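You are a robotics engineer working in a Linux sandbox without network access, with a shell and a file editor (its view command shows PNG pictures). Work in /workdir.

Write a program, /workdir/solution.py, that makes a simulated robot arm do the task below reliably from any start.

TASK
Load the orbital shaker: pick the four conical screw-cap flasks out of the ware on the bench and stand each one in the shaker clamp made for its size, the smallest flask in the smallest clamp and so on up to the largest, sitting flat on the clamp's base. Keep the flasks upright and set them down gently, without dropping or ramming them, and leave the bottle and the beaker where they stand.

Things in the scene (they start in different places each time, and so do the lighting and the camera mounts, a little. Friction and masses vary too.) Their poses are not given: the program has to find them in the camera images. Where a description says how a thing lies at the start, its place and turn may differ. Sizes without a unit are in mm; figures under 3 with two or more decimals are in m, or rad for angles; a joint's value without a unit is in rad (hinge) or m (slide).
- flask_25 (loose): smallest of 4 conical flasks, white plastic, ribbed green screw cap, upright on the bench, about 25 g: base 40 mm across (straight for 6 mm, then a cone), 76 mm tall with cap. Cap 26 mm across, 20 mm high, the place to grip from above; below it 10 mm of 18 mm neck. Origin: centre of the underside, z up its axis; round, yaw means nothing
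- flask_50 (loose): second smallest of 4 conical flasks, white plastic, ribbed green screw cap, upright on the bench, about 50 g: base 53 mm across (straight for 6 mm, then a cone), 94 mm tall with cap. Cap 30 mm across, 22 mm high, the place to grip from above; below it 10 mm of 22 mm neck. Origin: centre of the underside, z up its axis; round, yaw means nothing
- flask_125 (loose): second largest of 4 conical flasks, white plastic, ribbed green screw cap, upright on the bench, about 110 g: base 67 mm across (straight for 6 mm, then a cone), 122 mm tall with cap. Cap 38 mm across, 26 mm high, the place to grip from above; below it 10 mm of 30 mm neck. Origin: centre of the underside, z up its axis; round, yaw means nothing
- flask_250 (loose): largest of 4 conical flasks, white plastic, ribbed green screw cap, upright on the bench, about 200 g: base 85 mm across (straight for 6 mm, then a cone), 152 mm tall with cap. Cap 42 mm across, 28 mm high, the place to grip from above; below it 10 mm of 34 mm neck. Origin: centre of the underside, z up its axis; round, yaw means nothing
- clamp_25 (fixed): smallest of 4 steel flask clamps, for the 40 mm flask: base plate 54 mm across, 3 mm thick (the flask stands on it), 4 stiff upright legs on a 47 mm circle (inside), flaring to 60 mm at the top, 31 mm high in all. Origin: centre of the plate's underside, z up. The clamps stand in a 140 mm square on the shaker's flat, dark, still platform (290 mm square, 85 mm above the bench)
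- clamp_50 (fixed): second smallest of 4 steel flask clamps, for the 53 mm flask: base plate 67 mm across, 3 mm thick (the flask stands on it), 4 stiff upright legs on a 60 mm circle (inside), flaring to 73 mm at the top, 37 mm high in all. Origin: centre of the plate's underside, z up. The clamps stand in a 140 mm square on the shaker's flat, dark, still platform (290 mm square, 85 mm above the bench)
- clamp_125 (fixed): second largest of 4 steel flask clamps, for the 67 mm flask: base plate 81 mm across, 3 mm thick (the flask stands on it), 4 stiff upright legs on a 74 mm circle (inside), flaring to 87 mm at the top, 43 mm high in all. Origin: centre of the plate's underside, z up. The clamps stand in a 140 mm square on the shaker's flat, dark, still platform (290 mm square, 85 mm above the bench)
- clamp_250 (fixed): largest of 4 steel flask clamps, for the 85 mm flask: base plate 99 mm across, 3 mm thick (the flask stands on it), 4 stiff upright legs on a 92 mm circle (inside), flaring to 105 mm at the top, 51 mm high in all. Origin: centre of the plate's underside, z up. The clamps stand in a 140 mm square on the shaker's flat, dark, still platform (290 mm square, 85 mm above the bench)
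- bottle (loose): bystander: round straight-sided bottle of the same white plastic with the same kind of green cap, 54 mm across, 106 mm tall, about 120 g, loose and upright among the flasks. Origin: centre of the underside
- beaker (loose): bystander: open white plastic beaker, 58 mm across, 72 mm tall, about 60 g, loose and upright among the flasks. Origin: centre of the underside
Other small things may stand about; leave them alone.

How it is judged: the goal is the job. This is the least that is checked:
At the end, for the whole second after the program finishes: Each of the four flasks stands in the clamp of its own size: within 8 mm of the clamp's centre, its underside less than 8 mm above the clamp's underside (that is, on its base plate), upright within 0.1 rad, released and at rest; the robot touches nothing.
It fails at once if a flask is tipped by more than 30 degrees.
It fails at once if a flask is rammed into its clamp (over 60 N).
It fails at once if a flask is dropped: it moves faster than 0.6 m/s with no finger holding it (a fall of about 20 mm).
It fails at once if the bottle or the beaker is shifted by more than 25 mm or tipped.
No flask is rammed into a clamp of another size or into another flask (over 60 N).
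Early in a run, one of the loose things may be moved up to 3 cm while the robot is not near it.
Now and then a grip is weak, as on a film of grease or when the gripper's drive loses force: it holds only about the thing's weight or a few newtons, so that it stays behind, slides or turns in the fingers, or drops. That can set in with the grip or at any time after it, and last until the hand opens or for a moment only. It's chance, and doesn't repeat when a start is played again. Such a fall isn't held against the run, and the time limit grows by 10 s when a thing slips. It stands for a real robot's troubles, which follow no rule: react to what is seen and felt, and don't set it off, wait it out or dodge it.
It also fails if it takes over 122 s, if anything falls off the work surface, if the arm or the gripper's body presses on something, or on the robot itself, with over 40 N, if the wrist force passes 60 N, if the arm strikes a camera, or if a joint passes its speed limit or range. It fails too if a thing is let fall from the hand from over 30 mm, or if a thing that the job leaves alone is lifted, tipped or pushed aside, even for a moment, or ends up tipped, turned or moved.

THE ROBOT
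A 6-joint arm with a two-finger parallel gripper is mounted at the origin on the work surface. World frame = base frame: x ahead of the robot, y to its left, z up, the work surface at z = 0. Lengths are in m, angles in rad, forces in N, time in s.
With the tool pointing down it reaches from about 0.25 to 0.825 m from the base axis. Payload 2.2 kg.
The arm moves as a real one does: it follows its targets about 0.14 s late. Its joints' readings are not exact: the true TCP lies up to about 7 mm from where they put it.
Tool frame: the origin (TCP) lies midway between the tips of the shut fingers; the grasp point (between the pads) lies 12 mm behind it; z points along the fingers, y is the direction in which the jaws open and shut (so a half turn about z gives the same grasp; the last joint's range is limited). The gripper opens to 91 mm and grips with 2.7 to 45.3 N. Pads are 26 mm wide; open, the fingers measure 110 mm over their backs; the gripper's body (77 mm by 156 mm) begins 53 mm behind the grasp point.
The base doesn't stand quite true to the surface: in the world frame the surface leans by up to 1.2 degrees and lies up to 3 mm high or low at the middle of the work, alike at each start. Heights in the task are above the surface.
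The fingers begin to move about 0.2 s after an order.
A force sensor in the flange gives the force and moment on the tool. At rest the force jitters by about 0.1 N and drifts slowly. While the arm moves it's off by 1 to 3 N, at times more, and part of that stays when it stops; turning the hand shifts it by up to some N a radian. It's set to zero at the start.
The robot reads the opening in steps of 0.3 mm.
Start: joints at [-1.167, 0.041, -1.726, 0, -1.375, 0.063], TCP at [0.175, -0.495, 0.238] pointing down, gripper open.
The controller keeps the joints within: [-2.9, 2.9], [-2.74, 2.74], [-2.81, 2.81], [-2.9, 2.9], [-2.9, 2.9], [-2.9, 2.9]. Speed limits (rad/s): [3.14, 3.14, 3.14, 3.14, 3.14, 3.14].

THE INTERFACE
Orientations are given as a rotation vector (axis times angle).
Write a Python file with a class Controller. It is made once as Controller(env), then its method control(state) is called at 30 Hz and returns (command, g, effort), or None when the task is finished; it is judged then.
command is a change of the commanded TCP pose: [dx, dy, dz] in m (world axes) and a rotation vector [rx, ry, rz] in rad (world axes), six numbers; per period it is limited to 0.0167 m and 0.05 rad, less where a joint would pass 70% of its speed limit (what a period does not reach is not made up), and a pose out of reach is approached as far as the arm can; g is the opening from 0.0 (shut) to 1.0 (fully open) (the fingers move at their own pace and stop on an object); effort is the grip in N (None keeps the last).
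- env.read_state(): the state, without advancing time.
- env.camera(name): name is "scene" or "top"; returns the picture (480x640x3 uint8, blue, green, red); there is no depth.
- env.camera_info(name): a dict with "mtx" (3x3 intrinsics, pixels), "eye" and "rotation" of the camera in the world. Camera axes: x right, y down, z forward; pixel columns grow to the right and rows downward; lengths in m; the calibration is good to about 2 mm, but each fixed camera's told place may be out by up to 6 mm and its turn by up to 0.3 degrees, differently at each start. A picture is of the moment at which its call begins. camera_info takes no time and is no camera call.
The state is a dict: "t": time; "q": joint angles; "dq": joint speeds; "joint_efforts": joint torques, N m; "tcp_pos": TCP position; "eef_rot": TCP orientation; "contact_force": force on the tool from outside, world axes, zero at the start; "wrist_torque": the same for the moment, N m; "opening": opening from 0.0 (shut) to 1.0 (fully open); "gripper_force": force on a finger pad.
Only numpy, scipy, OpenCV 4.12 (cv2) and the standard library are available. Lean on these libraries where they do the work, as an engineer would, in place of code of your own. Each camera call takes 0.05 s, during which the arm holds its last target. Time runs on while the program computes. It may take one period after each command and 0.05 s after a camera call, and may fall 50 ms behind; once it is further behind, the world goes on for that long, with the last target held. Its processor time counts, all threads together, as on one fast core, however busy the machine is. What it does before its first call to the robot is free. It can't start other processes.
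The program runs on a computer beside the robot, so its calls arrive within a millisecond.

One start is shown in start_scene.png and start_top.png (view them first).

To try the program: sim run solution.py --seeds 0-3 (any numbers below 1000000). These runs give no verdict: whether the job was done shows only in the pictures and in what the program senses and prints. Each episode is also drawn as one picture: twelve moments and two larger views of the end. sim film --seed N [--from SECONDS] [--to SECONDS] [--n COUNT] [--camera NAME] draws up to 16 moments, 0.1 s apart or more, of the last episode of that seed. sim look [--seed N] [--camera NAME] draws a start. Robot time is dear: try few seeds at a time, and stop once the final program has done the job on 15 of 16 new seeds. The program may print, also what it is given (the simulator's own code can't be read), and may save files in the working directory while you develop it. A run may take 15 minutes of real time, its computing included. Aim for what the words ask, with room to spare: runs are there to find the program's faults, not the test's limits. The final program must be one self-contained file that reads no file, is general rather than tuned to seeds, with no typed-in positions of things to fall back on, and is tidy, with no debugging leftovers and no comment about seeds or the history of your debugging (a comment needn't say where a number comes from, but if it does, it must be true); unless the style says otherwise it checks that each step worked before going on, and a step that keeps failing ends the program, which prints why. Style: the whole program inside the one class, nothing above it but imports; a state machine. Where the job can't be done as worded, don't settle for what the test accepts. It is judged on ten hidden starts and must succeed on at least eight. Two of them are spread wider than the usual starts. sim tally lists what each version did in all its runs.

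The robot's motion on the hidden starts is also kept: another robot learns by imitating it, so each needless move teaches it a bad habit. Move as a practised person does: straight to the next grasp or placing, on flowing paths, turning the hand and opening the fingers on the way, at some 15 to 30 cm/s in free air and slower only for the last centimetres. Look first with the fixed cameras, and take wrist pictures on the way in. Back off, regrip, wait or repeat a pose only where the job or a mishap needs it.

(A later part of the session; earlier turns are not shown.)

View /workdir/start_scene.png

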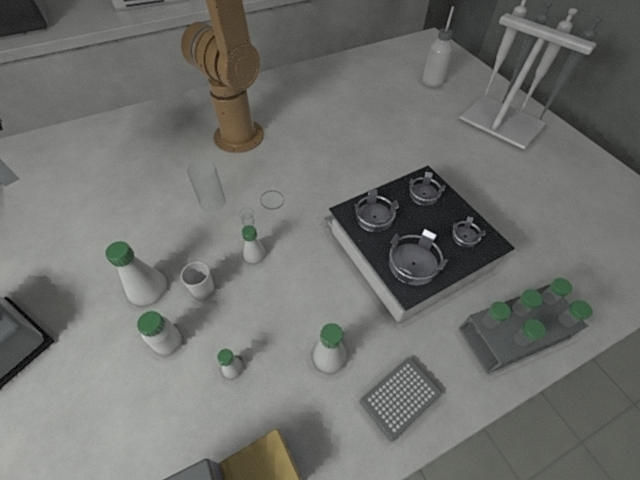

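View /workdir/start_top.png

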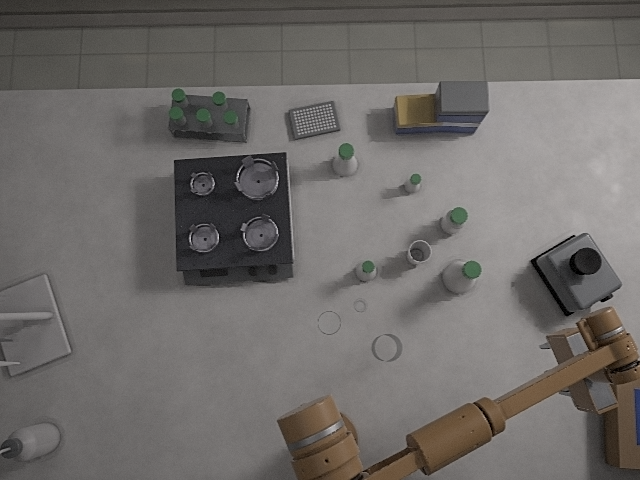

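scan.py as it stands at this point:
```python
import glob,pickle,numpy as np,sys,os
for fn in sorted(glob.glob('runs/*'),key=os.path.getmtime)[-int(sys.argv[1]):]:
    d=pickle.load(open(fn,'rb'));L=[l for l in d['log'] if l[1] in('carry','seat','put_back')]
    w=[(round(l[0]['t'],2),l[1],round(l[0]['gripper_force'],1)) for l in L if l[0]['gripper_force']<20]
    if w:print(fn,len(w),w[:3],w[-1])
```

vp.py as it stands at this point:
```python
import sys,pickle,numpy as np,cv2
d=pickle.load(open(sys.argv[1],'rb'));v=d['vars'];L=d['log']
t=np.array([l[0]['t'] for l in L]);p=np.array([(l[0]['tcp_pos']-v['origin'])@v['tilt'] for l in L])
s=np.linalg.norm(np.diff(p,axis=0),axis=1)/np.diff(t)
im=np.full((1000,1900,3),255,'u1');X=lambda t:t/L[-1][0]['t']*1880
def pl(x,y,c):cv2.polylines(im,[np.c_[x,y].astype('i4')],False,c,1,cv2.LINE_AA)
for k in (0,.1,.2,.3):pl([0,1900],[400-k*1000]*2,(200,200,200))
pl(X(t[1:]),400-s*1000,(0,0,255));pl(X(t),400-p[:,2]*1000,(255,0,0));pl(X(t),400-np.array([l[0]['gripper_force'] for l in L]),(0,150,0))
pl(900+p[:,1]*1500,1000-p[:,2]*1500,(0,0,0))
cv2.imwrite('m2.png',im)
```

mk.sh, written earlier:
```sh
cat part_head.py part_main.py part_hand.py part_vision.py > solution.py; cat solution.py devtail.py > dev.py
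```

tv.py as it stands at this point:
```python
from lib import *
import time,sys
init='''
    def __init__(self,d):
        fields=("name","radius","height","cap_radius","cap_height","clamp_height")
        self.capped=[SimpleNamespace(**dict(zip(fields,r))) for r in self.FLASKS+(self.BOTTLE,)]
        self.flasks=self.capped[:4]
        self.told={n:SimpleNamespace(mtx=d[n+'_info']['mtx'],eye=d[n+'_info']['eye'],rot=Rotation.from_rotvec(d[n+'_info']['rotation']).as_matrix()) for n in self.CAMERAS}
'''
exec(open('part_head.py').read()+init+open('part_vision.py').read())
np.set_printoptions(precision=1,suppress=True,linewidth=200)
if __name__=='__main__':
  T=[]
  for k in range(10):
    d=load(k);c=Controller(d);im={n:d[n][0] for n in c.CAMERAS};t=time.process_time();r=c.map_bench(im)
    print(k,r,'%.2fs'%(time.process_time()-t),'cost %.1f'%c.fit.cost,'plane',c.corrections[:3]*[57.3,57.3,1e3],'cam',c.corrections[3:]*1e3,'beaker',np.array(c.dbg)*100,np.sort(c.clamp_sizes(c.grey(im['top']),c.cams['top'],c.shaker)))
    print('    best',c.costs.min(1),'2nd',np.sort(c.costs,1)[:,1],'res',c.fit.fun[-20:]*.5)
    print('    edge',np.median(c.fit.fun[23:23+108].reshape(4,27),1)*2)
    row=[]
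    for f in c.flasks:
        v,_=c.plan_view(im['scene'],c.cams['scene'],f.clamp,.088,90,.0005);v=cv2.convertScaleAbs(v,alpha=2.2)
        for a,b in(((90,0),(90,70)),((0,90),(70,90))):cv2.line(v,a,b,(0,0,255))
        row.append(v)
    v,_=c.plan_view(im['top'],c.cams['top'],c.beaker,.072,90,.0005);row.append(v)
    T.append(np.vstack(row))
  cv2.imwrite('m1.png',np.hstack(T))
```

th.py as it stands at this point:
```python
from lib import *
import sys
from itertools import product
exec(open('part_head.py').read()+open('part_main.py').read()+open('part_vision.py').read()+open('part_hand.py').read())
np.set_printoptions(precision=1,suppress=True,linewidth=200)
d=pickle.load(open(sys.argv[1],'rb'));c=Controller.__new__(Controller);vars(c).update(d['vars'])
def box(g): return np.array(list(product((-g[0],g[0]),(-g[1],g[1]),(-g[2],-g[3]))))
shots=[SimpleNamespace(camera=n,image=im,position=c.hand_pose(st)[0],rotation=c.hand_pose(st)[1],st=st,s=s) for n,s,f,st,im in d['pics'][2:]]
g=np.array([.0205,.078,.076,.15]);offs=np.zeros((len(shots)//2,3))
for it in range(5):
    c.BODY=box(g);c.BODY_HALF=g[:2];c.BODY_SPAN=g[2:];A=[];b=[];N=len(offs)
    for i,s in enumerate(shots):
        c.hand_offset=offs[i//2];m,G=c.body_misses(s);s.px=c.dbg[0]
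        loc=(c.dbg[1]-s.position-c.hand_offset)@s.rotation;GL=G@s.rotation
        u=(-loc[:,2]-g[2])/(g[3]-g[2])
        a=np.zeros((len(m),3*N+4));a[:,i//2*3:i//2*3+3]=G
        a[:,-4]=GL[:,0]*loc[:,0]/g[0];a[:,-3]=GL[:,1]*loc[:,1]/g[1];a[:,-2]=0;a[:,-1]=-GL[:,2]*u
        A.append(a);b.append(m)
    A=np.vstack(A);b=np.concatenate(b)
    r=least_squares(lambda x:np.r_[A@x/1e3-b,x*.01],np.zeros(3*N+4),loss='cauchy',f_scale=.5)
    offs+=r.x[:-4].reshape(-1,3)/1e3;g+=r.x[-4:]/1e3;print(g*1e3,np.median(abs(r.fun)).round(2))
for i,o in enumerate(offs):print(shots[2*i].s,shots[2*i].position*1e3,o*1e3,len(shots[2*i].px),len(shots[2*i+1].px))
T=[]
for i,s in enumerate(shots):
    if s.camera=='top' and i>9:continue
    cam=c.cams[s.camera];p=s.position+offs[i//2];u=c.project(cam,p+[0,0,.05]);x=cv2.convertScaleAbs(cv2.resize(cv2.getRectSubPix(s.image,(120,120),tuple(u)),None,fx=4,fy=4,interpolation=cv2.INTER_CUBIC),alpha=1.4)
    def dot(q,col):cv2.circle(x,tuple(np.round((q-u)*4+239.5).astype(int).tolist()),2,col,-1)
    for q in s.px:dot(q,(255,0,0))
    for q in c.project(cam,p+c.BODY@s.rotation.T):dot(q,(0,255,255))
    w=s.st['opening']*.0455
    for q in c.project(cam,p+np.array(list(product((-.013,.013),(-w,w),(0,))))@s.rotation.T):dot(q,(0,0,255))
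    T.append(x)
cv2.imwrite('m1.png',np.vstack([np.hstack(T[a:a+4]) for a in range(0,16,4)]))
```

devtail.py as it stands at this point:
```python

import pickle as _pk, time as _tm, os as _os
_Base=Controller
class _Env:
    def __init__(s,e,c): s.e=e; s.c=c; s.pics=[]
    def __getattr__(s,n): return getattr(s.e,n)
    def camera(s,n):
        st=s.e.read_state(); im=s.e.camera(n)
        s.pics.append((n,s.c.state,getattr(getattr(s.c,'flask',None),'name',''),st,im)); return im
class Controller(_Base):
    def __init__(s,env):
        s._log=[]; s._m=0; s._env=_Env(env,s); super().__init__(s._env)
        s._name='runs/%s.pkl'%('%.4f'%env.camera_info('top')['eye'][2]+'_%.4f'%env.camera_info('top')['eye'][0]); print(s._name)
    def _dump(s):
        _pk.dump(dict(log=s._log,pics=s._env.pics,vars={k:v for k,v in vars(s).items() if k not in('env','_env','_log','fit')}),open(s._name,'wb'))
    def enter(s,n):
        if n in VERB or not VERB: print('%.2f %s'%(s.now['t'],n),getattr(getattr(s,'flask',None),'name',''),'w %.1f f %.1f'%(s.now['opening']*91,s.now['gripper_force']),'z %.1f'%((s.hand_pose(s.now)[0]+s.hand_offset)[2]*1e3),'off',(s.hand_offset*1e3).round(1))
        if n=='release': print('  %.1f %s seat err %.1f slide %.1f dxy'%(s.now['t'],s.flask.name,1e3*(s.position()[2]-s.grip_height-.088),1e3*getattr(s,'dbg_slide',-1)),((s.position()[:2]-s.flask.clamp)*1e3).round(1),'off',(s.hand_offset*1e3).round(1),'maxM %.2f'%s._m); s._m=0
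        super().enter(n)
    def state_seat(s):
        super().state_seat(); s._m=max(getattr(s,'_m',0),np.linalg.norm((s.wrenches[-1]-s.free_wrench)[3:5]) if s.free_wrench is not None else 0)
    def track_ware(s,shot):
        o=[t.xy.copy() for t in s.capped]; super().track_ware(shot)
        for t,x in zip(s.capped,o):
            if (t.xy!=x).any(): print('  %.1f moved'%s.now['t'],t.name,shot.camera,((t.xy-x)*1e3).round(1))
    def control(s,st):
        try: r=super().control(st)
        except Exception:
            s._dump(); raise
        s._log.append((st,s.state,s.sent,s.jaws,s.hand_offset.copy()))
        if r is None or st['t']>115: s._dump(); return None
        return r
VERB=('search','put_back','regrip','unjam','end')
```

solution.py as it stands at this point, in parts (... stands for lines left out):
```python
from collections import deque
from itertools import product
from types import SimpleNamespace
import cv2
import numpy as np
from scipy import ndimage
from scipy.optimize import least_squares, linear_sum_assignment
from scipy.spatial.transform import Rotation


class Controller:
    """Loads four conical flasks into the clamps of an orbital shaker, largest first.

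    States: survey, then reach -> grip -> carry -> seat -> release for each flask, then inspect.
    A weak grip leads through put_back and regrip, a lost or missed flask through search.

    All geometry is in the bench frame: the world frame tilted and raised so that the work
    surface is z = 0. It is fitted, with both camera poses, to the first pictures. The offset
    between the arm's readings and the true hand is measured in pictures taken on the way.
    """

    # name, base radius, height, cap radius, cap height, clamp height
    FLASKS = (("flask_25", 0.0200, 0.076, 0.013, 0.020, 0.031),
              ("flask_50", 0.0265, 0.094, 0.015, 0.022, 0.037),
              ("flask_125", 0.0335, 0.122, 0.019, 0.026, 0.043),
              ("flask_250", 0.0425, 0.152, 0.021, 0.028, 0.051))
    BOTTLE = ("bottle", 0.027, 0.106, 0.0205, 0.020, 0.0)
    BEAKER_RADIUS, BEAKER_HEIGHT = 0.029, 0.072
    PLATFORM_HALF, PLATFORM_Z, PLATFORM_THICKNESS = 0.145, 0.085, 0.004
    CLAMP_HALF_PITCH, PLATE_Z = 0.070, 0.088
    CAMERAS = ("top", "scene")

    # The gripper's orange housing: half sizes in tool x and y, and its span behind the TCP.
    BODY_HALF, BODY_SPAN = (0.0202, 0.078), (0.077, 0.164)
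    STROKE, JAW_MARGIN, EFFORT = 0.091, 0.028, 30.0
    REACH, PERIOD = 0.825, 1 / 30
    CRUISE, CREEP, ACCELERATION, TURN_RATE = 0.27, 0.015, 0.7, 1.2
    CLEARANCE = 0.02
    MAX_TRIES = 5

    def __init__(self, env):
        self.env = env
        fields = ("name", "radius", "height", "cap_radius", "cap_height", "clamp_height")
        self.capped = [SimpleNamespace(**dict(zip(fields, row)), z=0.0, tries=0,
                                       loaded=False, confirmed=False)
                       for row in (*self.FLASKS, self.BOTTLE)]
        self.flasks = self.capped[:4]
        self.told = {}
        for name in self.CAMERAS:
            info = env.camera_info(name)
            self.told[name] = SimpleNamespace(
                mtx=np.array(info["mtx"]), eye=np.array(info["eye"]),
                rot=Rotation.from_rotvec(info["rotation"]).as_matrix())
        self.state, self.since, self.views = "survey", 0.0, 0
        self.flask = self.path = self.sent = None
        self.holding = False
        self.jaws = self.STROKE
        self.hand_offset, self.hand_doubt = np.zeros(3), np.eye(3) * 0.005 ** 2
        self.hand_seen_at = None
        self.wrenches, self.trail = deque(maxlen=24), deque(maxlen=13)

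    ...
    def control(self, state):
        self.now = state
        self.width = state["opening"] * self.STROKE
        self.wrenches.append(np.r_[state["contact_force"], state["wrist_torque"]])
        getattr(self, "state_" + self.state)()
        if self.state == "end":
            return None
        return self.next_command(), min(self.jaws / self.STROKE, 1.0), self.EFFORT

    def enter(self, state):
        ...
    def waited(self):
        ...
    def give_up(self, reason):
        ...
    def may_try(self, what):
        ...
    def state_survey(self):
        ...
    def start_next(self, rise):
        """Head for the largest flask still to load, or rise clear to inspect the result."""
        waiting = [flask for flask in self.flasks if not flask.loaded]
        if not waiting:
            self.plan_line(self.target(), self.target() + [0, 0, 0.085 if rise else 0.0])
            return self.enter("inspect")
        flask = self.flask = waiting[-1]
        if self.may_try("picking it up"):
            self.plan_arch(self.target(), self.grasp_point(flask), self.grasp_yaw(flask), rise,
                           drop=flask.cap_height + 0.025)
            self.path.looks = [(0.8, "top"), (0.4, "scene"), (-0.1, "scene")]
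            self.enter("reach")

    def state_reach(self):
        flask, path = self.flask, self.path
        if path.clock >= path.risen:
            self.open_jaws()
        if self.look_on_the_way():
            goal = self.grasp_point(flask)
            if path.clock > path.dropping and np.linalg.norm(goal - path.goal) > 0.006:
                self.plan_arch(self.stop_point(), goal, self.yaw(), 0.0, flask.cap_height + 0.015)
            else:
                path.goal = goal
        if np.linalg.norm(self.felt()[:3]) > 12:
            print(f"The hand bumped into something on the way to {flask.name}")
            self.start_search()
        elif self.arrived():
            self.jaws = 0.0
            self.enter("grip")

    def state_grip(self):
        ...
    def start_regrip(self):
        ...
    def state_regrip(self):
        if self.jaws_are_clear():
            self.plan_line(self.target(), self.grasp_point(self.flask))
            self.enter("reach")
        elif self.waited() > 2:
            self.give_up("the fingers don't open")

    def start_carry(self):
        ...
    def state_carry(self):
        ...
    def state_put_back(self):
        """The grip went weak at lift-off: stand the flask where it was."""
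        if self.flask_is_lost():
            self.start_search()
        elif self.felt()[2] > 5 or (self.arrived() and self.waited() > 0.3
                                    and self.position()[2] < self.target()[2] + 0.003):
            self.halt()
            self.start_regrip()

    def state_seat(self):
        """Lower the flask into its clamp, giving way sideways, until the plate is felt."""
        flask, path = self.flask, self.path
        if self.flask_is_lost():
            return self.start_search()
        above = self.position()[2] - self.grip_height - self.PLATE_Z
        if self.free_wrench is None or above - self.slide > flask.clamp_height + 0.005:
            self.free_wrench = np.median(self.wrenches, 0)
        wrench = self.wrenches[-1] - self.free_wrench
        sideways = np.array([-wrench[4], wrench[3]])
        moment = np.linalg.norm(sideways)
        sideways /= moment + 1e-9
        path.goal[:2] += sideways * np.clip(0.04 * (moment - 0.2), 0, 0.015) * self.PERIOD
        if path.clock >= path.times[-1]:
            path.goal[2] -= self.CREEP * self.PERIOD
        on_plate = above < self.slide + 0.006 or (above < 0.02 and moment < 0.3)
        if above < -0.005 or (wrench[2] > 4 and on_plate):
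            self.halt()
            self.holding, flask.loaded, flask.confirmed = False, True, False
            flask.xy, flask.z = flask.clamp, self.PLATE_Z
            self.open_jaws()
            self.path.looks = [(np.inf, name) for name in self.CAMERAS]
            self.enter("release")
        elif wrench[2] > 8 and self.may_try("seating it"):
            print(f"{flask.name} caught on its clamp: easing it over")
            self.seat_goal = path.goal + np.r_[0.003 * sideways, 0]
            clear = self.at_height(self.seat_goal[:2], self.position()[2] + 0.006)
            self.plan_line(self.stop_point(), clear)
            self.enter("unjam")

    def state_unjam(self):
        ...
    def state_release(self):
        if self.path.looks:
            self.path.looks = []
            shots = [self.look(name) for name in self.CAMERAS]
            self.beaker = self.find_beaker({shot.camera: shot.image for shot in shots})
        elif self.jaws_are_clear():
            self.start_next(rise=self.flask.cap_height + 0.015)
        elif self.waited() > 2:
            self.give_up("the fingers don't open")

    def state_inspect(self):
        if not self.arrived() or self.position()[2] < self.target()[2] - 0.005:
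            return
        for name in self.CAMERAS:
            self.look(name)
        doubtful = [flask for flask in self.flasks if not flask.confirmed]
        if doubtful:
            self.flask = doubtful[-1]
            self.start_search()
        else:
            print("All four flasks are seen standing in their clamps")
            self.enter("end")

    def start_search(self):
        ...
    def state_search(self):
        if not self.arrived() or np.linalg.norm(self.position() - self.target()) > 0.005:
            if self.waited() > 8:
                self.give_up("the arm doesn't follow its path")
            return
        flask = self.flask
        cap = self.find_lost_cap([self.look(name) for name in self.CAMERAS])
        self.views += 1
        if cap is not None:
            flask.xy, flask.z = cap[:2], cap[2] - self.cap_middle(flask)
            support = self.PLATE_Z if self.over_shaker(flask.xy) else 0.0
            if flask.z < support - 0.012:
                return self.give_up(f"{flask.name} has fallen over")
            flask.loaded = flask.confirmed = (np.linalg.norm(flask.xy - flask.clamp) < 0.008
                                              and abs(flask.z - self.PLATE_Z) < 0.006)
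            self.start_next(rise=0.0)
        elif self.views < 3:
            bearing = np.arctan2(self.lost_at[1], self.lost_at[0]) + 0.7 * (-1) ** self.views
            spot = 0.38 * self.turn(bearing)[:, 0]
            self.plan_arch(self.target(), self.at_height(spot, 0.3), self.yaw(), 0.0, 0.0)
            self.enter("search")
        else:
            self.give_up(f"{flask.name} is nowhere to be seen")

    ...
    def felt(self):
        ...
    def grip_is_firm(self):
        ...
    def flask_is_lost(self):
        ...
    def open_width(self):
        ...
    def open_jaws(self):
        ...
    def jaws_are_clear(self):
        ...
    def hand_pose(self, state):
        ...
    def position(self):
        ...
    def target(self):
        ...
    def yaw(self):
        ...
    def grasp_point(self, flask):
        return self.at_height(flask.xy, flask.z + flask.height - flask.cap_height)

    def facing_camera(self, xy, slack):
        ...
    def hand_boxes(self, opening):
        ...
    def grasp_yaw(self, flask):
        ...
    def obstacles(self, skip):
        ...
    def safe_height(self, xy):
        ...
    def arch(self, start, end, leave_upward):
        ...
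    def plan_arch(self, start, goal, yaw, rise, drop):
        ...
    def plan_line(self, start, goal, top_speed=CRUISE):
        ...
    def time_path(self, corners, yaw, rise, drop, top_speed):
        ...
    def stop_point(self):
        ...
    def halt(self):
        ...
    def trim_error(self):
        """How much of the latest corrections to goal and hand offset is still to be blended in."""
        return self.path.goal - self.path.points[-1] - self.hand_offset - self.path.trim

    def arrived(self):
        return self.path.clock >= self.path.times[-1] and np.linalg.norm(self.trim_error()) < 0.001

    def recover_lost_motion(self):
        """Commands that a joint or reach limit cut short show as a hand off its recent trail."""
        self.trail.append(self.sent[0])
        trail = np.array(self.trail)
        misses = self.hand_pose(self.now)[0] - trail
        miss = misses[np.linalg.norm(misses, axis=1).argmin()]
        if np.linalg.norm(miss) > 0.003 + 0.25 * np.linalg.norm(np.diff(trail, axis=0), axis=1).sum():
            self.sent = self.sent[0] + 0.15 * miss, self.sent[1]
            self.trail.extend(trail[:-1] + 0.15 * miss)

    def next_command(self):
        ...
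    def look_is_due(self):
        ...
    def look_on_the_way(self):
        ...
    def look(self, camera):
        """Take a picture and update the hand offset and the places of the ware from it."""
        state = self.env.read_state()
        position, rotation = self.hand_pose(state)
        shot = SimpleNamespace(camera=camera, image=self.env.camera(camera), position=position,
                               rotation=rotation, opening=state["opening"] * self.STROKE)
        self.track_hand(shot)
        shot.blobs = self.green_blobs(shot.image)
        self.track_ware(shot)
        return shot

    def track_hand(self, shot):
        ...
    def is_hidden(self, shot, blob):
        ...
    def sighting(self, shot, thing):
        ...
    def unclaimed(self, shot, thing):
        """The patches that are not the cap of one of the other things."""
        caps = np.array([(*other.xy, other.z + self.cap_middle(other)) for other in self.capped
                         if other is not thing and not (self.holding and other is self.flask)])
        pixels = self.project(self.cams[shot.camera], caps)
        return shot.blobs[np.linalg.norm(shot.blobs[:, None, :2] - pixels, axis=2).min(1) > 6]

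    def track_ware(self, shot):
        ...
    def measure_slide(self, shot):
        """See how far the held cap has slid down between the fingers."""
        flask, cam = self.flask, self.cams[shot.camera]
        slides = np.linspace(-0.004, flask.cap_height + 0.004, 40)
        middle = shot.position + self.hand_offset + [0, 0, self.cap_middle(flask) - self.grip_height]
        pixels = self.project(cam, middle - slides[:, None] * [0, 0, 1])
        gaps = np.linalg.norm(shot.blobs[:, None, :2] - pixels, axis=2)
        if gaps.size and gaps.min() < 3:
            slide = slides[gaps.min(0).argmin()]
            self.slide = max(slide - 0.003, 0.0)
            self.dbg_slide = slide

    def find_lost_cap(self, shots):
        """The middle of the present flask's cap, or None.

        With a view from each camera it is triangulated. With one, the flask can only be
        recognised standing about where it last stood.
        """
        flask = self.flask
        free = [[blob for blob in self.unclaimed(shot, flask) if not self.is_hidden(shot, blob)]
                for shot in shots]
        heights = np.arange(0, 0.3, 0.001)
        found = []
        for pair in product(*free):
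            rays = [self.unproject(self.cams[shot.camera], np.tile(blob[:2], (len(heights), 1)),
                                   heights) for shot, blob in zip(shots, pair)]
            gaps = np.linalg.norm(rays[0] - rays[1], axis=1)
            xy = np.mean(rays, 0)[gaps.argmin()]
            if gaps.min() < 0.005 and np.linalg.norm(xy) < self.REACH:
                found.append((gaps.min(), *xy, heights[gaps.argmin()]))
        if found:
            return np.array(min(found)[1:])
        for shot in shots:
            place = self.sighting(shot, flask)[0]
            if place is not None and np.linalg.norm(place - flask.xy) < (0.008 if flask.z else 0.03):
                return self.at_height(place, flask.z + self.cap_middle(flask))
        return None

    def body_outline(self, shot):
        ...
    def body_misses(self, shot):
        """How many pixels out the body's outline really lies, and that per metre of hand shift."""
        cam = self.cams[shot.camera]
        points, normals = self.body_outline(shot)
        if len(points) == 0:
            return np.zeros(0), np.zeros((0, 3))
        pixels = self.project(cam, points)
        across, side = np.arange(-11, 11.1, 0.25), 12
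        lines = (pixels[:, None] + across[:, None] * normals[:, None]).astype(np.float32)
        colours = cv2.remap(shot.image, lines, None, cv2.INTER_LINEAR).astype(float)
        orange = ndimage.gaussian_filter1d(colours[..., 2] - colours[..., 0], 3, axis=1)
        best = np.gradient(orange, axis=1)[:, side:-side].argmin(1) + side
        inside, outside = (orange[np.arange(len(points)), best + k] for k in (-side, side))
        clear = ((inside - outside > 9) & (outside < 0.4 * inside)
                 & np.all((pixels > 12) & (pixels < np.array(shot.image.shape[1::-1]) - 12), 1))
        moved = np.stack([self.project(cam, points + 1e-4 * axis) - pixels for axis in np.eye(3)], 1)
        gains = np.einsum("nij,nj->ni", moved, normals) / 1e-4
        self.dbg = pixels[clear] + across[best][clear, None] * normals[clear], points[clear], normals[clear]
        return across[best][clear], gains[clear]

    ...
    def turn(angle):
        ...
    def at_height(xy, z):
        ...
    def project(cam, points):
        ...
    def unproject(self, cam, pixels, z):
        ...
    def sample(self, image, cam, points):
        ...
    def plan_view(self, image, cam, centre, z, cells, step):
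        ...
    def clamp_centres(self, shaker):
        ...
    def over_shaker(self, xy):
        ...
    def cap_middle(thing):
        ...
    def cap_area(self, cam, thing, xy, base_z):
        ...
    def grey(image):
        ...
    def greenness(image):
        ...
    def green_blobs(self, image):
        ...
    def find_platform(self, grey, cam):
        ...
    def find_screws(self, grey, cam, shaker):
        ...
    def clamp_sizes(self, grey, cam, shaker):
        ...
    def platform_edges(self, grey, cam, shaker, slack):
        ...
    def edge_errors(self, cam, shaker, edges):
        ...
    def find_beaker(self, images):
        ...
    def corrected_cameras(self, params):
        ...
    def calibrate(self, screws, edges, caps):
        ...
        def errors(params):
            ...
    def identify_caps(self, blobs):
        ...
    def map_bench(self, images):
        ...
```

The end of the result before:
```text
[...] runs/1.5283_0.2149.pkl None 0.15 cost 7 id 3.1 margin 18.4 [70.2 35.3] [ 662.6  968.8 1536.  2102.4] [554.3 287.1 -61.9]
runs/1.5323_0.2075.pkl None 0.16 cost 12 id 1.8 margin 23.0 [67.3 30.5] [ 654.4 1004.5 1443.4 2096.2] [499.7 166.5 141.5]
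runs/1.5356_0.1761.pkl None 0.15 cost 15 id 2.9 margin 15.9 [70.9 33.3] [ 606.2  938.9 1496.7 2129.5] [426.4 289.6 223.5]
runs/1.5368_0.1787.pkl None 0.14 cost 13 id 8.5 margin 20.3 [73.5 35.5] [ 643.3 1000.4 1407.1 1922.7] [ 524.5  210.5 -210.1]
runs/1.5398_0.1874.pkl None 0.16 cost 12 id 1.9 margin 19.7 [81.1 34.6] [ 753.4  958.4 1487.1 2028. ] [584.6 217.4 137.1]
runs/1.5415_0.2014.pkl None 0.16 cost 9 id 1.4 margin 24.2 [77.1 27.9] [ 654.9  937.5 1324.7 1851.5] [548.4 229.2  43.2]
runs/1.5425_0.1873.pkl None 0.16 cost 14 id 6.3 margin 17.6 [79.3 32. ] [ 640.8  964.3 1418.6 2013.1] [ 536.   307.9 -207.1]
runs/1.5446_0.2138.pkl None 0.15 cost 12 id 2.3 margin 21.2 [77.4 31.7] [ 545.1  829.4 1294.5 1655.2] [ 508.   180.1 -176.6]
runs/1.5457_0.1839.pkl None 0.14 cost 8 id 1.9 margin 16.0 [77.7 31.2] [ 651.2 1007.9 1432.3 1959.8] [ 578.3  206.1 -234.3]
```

```bash
cd /workdir; cat > inj.py <<'E'

_Dev=Controller
class Controller(_Dev):
    def map_bench(s,im):
        r=super().map_bench(im); s.A=s.told['top'].eye[2]>1.53; s.true=[f.clamp.copy() for f in s.flasks]
        if s.A: s.flasks[3].clamp=s.flasks[3].clamp+[.005,.005]; s.flasks[0].clamp=s.flasks[0].clamp+[-.004,.006]
        else: s.flasks[3].clamp=s.flasks[3].clamp+[.008,-.004]; s.flasks[1].clamp=s.flasks[1].clamp+[.0,.009]
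        return r
    def state_release(s):
        k=s.flasks.index(s.flask); s.flask.clamp=s.flask.xy=s.true[k]; super().state_release()
    def find_lost_cap(s,sh):
        r=super().find_lost_cap(sh); print('  find',None if r is None else (r*1e3).round(1),(s.flask.xy*1e3).round(1))
        return None if (not s.A and s.views==0) else r
    def control(s,st):
        f=s.flask; st=dict(st); g=None
        if f is not None and f.tries==1:
            if f.name==('flask_125' if s.A else 'flask_25') and (s.state=='grip' or (s.state=='carry' and st['t']-s.since<.35)):
                g=(2*f.cap_radius+.002)/.091
                if st['opening']<g+.008: st['gripper_force']=30
            elif f.name==('flask_125' if s.A else 'flask_25') and s.state=='carry': st['gripper_force']=30
            if f.name==('flask_50' if s.A else 'flask_125') and s.state=='carry' and st['t']-s.since>(.15 if s.A else .45): st['gripper_force']=3
        r=super().control(st)
        return r if r is None or g is None else (r[0],g,r[2])
E
cat dev.py inj.py > dev2.py; sim run dev2.py --seeds 7; sim run dev2.py --seeds 10
```

```text
seed 7: ran (47.33 s, 0.15 s of it while the program computed)
  peaks (forces smoothed over 0.04 s; joint_speed as a share of its limit): {'wrist_N': 29.14, 'joint_speed': 0.3}
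  printed:
    runs/1.5185_0.1754.pkl
      2.5 moved flask_250 scene [22.3  8. ]
    flask_250 caught on its clamp: easing it over
    7.53 unjam flask_250 w 41.3 f 29.9 z 266.7 off [-1.2 -0.1  3.8]
      9.9 flask_250 seat err 7.6 slide 8.0 dxy [-4.3  1.3] off [-1.2 -0.1  3.8] maxM 2.88
    14.25 put_back flask_125 w 37.2 f 3.0 z 130.5 off [-2.5  1.1  5.2]
    Weak grip on flask_125: gripping again
    14.98 regrip flask_125 w 37.2 f 25.3 z 99.8 off [-2.5  1.1  5.2]
      19.8 flask_125 seat err 6.4 slide 6.5 dxy [ 0.6 -0. ] off [-0.9 -0.8  3.8] maxM 0.23
      29.5 flask_50 seat err 7.0 slide 9.1 dxy [ 2.5 -6.3] off [-1.3 -0.6  4.4] maxM 0.82
    flask_25 slipped out of the fingers
    34.12 search flask_25 w 17.8 f 30.0 z 143.9 off [-3.4  2.2  5.4]
      find [ 548.8 -282.8   66. ] [ 549.9 -283.8]
    34.38 search flask_25 w 4.7 f 0.0 z 172.8 off [-2.5  2.3  5.4]
      find [ 549.1 -282.6   67. ] [ 549.9 -283.8]
    39.57 put_back flask_25 w 25.3 f 9.4 z 58.2 off [-2.8  3.1  6.2]
    Weak grip on flask_25: gripping again
    39.87 regrip flask_25 w 25.7 f 1.2 z 58.3 off [-2.8  3.1  6.2]
      44.8 flask_25 seat err 6.0 slide 6.8 dxy [ 0.3 -0.2] off [-0.7 -1.   5.7] maxM 0.18
    All four flasks are seen standing in their clamps
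    45.93 end flask_25 w 54.1 f 0.0 z 231.1 off [-0.7 -1.3  5.6]
seed 7 drawn, picture: /workdir/pics/film_27_7.png
1 run
seed 10: ran (38.17 s, 0.15 s of it while the program computed)
  peaks (forces smoothed over 0.04 s; joint_speed as a share of its limit): {'wrist_N': 11.16, 'joint_speed': 0.4}
  printed:
    runs/1.5446_0.2138.pkl
      3.2 moved flask_250 scene [-13.6   8.2]
    flask_250 caught on its clamp: easing it over
    7.23 unjam flask_250 w 41.3 f 30.0 z 259.1 off [0.1 2.8 3.7]
      9.2 flask_250 seat err 5.3 slide 3.4 dxy [-3. -2.] off [0.1 2.8 3.7] maxM 1.97
    flask_125 slipped out of the fingers
    13.62 search flask_125 w 29.7 f 30.0 z 190.5 off [-0.5  4.5  4. ]
      find [ 410.7 -165.7  109. ] [ 411.4 -165.6]
      19.3 flask_125 seat err 4.1 slide 5.6 dxy [0.5 0.6] off [2.3 1.6 5.3] maxM 0.24
    23.28 put_back flask_50 w 29.1 f 3.0 z 73.4 off [0.  3.7 6.6]
    Weak grip on flask_50: gripping again
    23.58 regrip flask_50 w 29.1 f 30.0 z 73.4 off [0.  3.7 6.6]
      28.2 flask_50 seat err 2.3 slide 5.2 dxy [0.4 0.6] off [2.2 2.1 5.8] maxM 0.32
      35.6 flask_25 seat err 3.6 slide 8.2 dxy [ 3.3 -3.5] off [1.7 2.  5.7] maxM 0.83
    All four flasks are seen standing in their clamps
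    36.77 end flask_25 w 54.1 f 0.0 z 229.8 off [1.7 1.7 5.6]
seed 10 drawn, picture: /workdir/pics/film_28_10.png
1 run
```

```bash
cd /workdir; python - <<'E'
import re
def sub(fn,pairs):
    s=open(fn).read()
    for a,b in pairs:
        assert a in s,a; s=s.replace(a,b)
    s=''.join(l for l in s.splitlines(True) if not re.match(r'\s+self\.(dbg|fit =|costs =)',l))
    open(fn,'w').write(s)
sub('part_head.py',[('MAX_TRIES = 5','MAX_TRIES, STATE_TIMEOUT = 6, 12.0'),
('''    A weak grip leads through put_back and regrip, a lost or missed flask through search.
''','''    A weak grip leads through put_back and regrip, a flask caught on its clamp through unjam,
    and a lost or missed flask through search.
''')])
sub('part_hand.py',[('''        moved = np.stack([self.project(cam, points + 1e-4 * axis) - pixels for axis in np.eye(3)], 1)
        gains = np.einsum("nij,nj->ni", moved, normals) / 1e-4''','''        moved = self.project(cam, points[:, None] + 1e-4 * np.eye(3)) - pixels[:, None]
        gains = np.einsum("nij,nj->ni", moved, normals) / 1e-4''')])
sub('part_vision.py',[])
sub('part_main.py',[
('''        getattr(self, "state_" + self.state)()
''','''        if self.waited() > self.STATE_TIMEOUT:
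            self.give_up(f"the step '{self.state}' does not finish")
        else:
            getattr(self, "state_" + self.state)()
'''),
('''        elif self.waited() > 2:
            self.give_up("the fingers don't open")
''',''),
('''        if not self.arrived() or np.linalg.norm(self.position() - self.target()) > 0.005:
            if self.waited() > 8:
                self.give_up("the arm doesn't follow its path")
            return
''','''        if not self.settled():
            return
'''),
('''        if not self.arrived() or self.position()[2] < self.target()[2] - 0.005:''','''        if not self.settled():'''),
('''        elif self.felt()[2] > 5 or (self.arrived() and self.waited() > 0.3
                                    and self.position()[2] < self.target()[2] + 0.003):''','''        elif self.felt()[2] > 5 or (self.waited() > 0.3 and self.settled()):'''),
('''    def recover_lost_motion''','''    def settled(self):
        return self.arrived() and np.linalg.norm(self.position() - self.target()) < 0.004

    def recover_lost_motion'''),
('''        if np.linalg.norm(miss) > 0.003 + 0.25 * np.linalg.norm(np.diff(trail, axis=0), axis=1).sum():''','''        travel = np.linalg.norm(np.diff(trail, axis=0), axis=1).sum()
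        if np.linalg.norm(miss) > 0.003 + 0.25 * travel:'''),
('''        self.track_ware(shot)
''','''        if not self.holding:
            self.track_ware(shot)
'''),
('''        caps = np.array([(*other.xy, other.z + self.cap_middle(other)) for other in self.capped
                         if other is not thing and not (self.holding and other is self.flask)])''','''        caps = np.array([(*other.xy, other.z + self.cap_middle(other))
                         for other in self.capped if other is not thing])'''),
('''        return self.at_height(flask.xy, flask.z + flask.height - flask.cap_height)''','''        """The TCP's place with the pads on the cap and the fingertips just below it."""
        return self.at_height(flask.xy, flask.z + flask.height - flask.cap_height - 0.003)'''),
('drop=flask.cap_height + 0.025','drop=flask.cap_height + 0.028'),('0.0, flask.cap_height + 0.015)','0.0, flask.cap_height + 0.018)'),('rise=self.flask.cap_height + 0.015','rise=self.flask.cap_height + 0.018'),
('''        middle = shot.position + self.hand_offset + [0, 0, self.cap_middle(flask) - self.grip_height]
''','''        middle = shot.position + self.hand_offset
        middle[2] += self.cap_middle(flask) - self.grip_height
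'''),
('''            slide = slides[gaps.min(0).argmin()]
            self.slide = max(slide - 0.003, 0.0)
''','''            # The hand's shadow on the cap makes it look a little lower than it is.
            self.slide = max(slides[gaps.min(0).argmin()] - 0.003, 0.0)
'''),
('''            if place is not None and np.linalg.norm(place - flask.xy) < (0.008 if flask.z else 0.03):''','''            slack = 0.008 if self.over_shaker(flask.xy) else 0.03
            if place is not None and np.linalg.norm(place - flask.xy) < slack:'''),
('''            self.path.looks = [(np.inf, name) for name in self.CAMERAS]
''','''            self.views = 0
'''),
('''        if self.path.looks:
            self.path.looks = []
''','''        """Look over the bench while the fingers open, then move on."""
        if self.views == 0:
            self.views += 1
'''),
('''        self.flask = self.path = self.sent = None
        self.holding = False
        self.jaws = self.STROKE
''','''        self.now = self.width = None
        self.cams, self.corrections = self.told, np.zeros(15)
        self.tilt = self.origin = self.shaker = self.beaker = None
        self.flask = self.path = self.sent = None
        self.holding, self.jaws = False, self.STROKE
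        self.grip_height = self.slide = 0.0
        self.free_wrench = self.seat_goal = self.lost_at = None
'''),
])
s=open('devtail.py').read()
s=s.replace("getattr(s,'dbg_slide',-1)","s.slide").replace("    def state_seat(s):","""    def recover_lost_motion(s):
        a=s.sent[0]; super().recover_lost_motion()
        if a is not s.sent[0]: print('  resync %.2f'%s.now['t'],s.state,((s.sent[0]-a)*1e3).round(1))
    def state_seat(s):""")
open('devtail.py','w').write(s)
E
sh mk.sh; awk 'length>100' solution.py; sim run dev.py --seeds 20-23 | grep -v drawn; python scan.py 4; python vp.py $(ls -t runs/* | head -1)
```

View /workdir/m2.png

```text
seed 20: ran (31.62 s, 0.18 s of it while the program computed)
  peaks (forces smoothed over 0.04 s; joint_speed as a share of its limit): {'wrist_N': 6.97, 'joint_speed': 0.32}
  printed:
    runs/1.5414_0.2093.pkl
      6.2 flask_250 seat err 3.2 slide 0.4 dxy [0.7 0. ] off [-0.3 -4.7  6.2] maxM 0.13
      6.2 moved flask_50 top [-18.8  -9.7]
      9.1 moved flask_125 scene [3.1 1.3]
      14.3 flask_125 seat err 5.7 slide 0.0 dxy [-0.1  0.6] off [ 0.4 -5.2  6.1] maxM 0.17
      22.2 flask_50 seat err 4.0 slide 2.2 dxy [ 0.3 -0.3] off [-0.1 -4.9  5.2] maxM 0.39
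      29.1 flask_25 seat err 2.8 slide 3.8 dxy [ 0.3 -0.4] off [-0.6 -4.7  5.9] maxM 0.16
    All four flasks are seen standing in their clamps
    30.22 end flask_25 w 54.1 f 0.0 z 226.4 off [-0.7 -4.8  5.4]
seed 21: ran (30.41 s, 0.17 s of it while the program computed)
  peaks (forces smoothed over 0.04 s; joint_speed as a share of its limit): {'wrist_N': 6.35, 'joint_speed': 0.34}
  printed:
    runs/1.5251_0.2090.pkl
      7.3 flask_250 seat err 7.8 slide 5.9 dxy [ 0.3 -0.4] off [ 1.6 -0.1  8.1] maxM 0.21
      15.1 flask_125 seat err 4.7 slide 0.8 dxy [ 0.3 -0.4] off [ 1.6 -0.7  8.4] maxM 0.20
      22.3 flask_50 seat err 4.3 slide 1.5 dxy [ 0.6 -0.3] off [ 0.8 -0.2  8. ] maxM 0.22
      27.8 flask_25 seat err 4.3 slide 0.9 dxy [ 0.3 -0.4] off [1.1 0.  8.2] maxM 0.22
    All four flasks are seen standing in their clamps
    29.01 end flask_25 w 54.1 f 0.0 z 227.0 off [ 0.9 -0.1  7.9]
seed 22: ran (32.8 s, 0.2 s of it while the program computed)
  peaks (forces smoothed over 0.04 s; joint_speed as a share of its limit): {'wrist_N': 6.18, 'joint_speed': 0.3}
  printed:
    runs/1.5124_0.1818.pkl
      7.0 flask_250 seat err 5.4 slide 0.4 dxy [-0.   0.3] off [-1.9  0.5  4.3] maxM 0.18
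      7.0 moved flask_25 top [-11.   11.8]
      15.4 flask_125 seat err 2.4 slide 0.0 dxy [ 0.4 -0.3] off [-2.7  0.1  3. ] maxM 0.28
      21.8 flask_50 seat err 1.0 slide 0.0 dxy [ 0.3 -0.4] off [-1.8 -0.9  3.8] maxM 0.20
      30.2 flask_25 seat err 3.0 slide 0.9 dxy [ 0.3 -0.4] off [-3.6  0.9  4.1] maxM 0.20
    All four flasks are seen standing in their clamps
    31.35 end flask_25 w 54.1 f 0.0 z 226.5 off [-3.5  0.7  4. ]
seed 23: ran (35.89 s, 0.16 s of it while the program computed)
  peaks (forces smoothed over 0.04 s; joint_speed as a share of its limit): {'wrist_N': 4.49, 'joint_speed': 0.29}
  printed:
    runs/1.5473_0.1992.pkl
      7.3 flask_250 seat err 2.8 slide 1.3 dxy [0.1 0.1] off [-2.2 -1.2  4.5] maxM 0.21
      14.9 flask_125 seat err 6.5 slide 0.8 dxy [ 0.3 -0.4] off [-1.  -3.5  5.4] maxM 0.13
      18.8 moved flask_50 scene [3.1 0.6]
      24.6 flask_50 seat err 4.1 slide 0.0 dxy [ 0.1 -0.3] off [-0.8 -3.5  5.1] maxM 0.24
      33.3 flask_25 seat err 2.5 slide 0.0 dxy [ 0.3 -0.4] off [-1.3 -3.3  6. ] maxM 0.24
    All four flasks are seen standing in their clamps
    34.49 end flask_25 w 54.1 f 0.0 z 225.8 off [-1.  -4.   6.5]
4 run
runs/1.5251_0.2090.pkl 3 [(27.48, 'seat', 7.0), (27.51, 'seat', 3.3), (27.54, 'seat', 2.7)] (27.54, 'seat', 2.7)
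```

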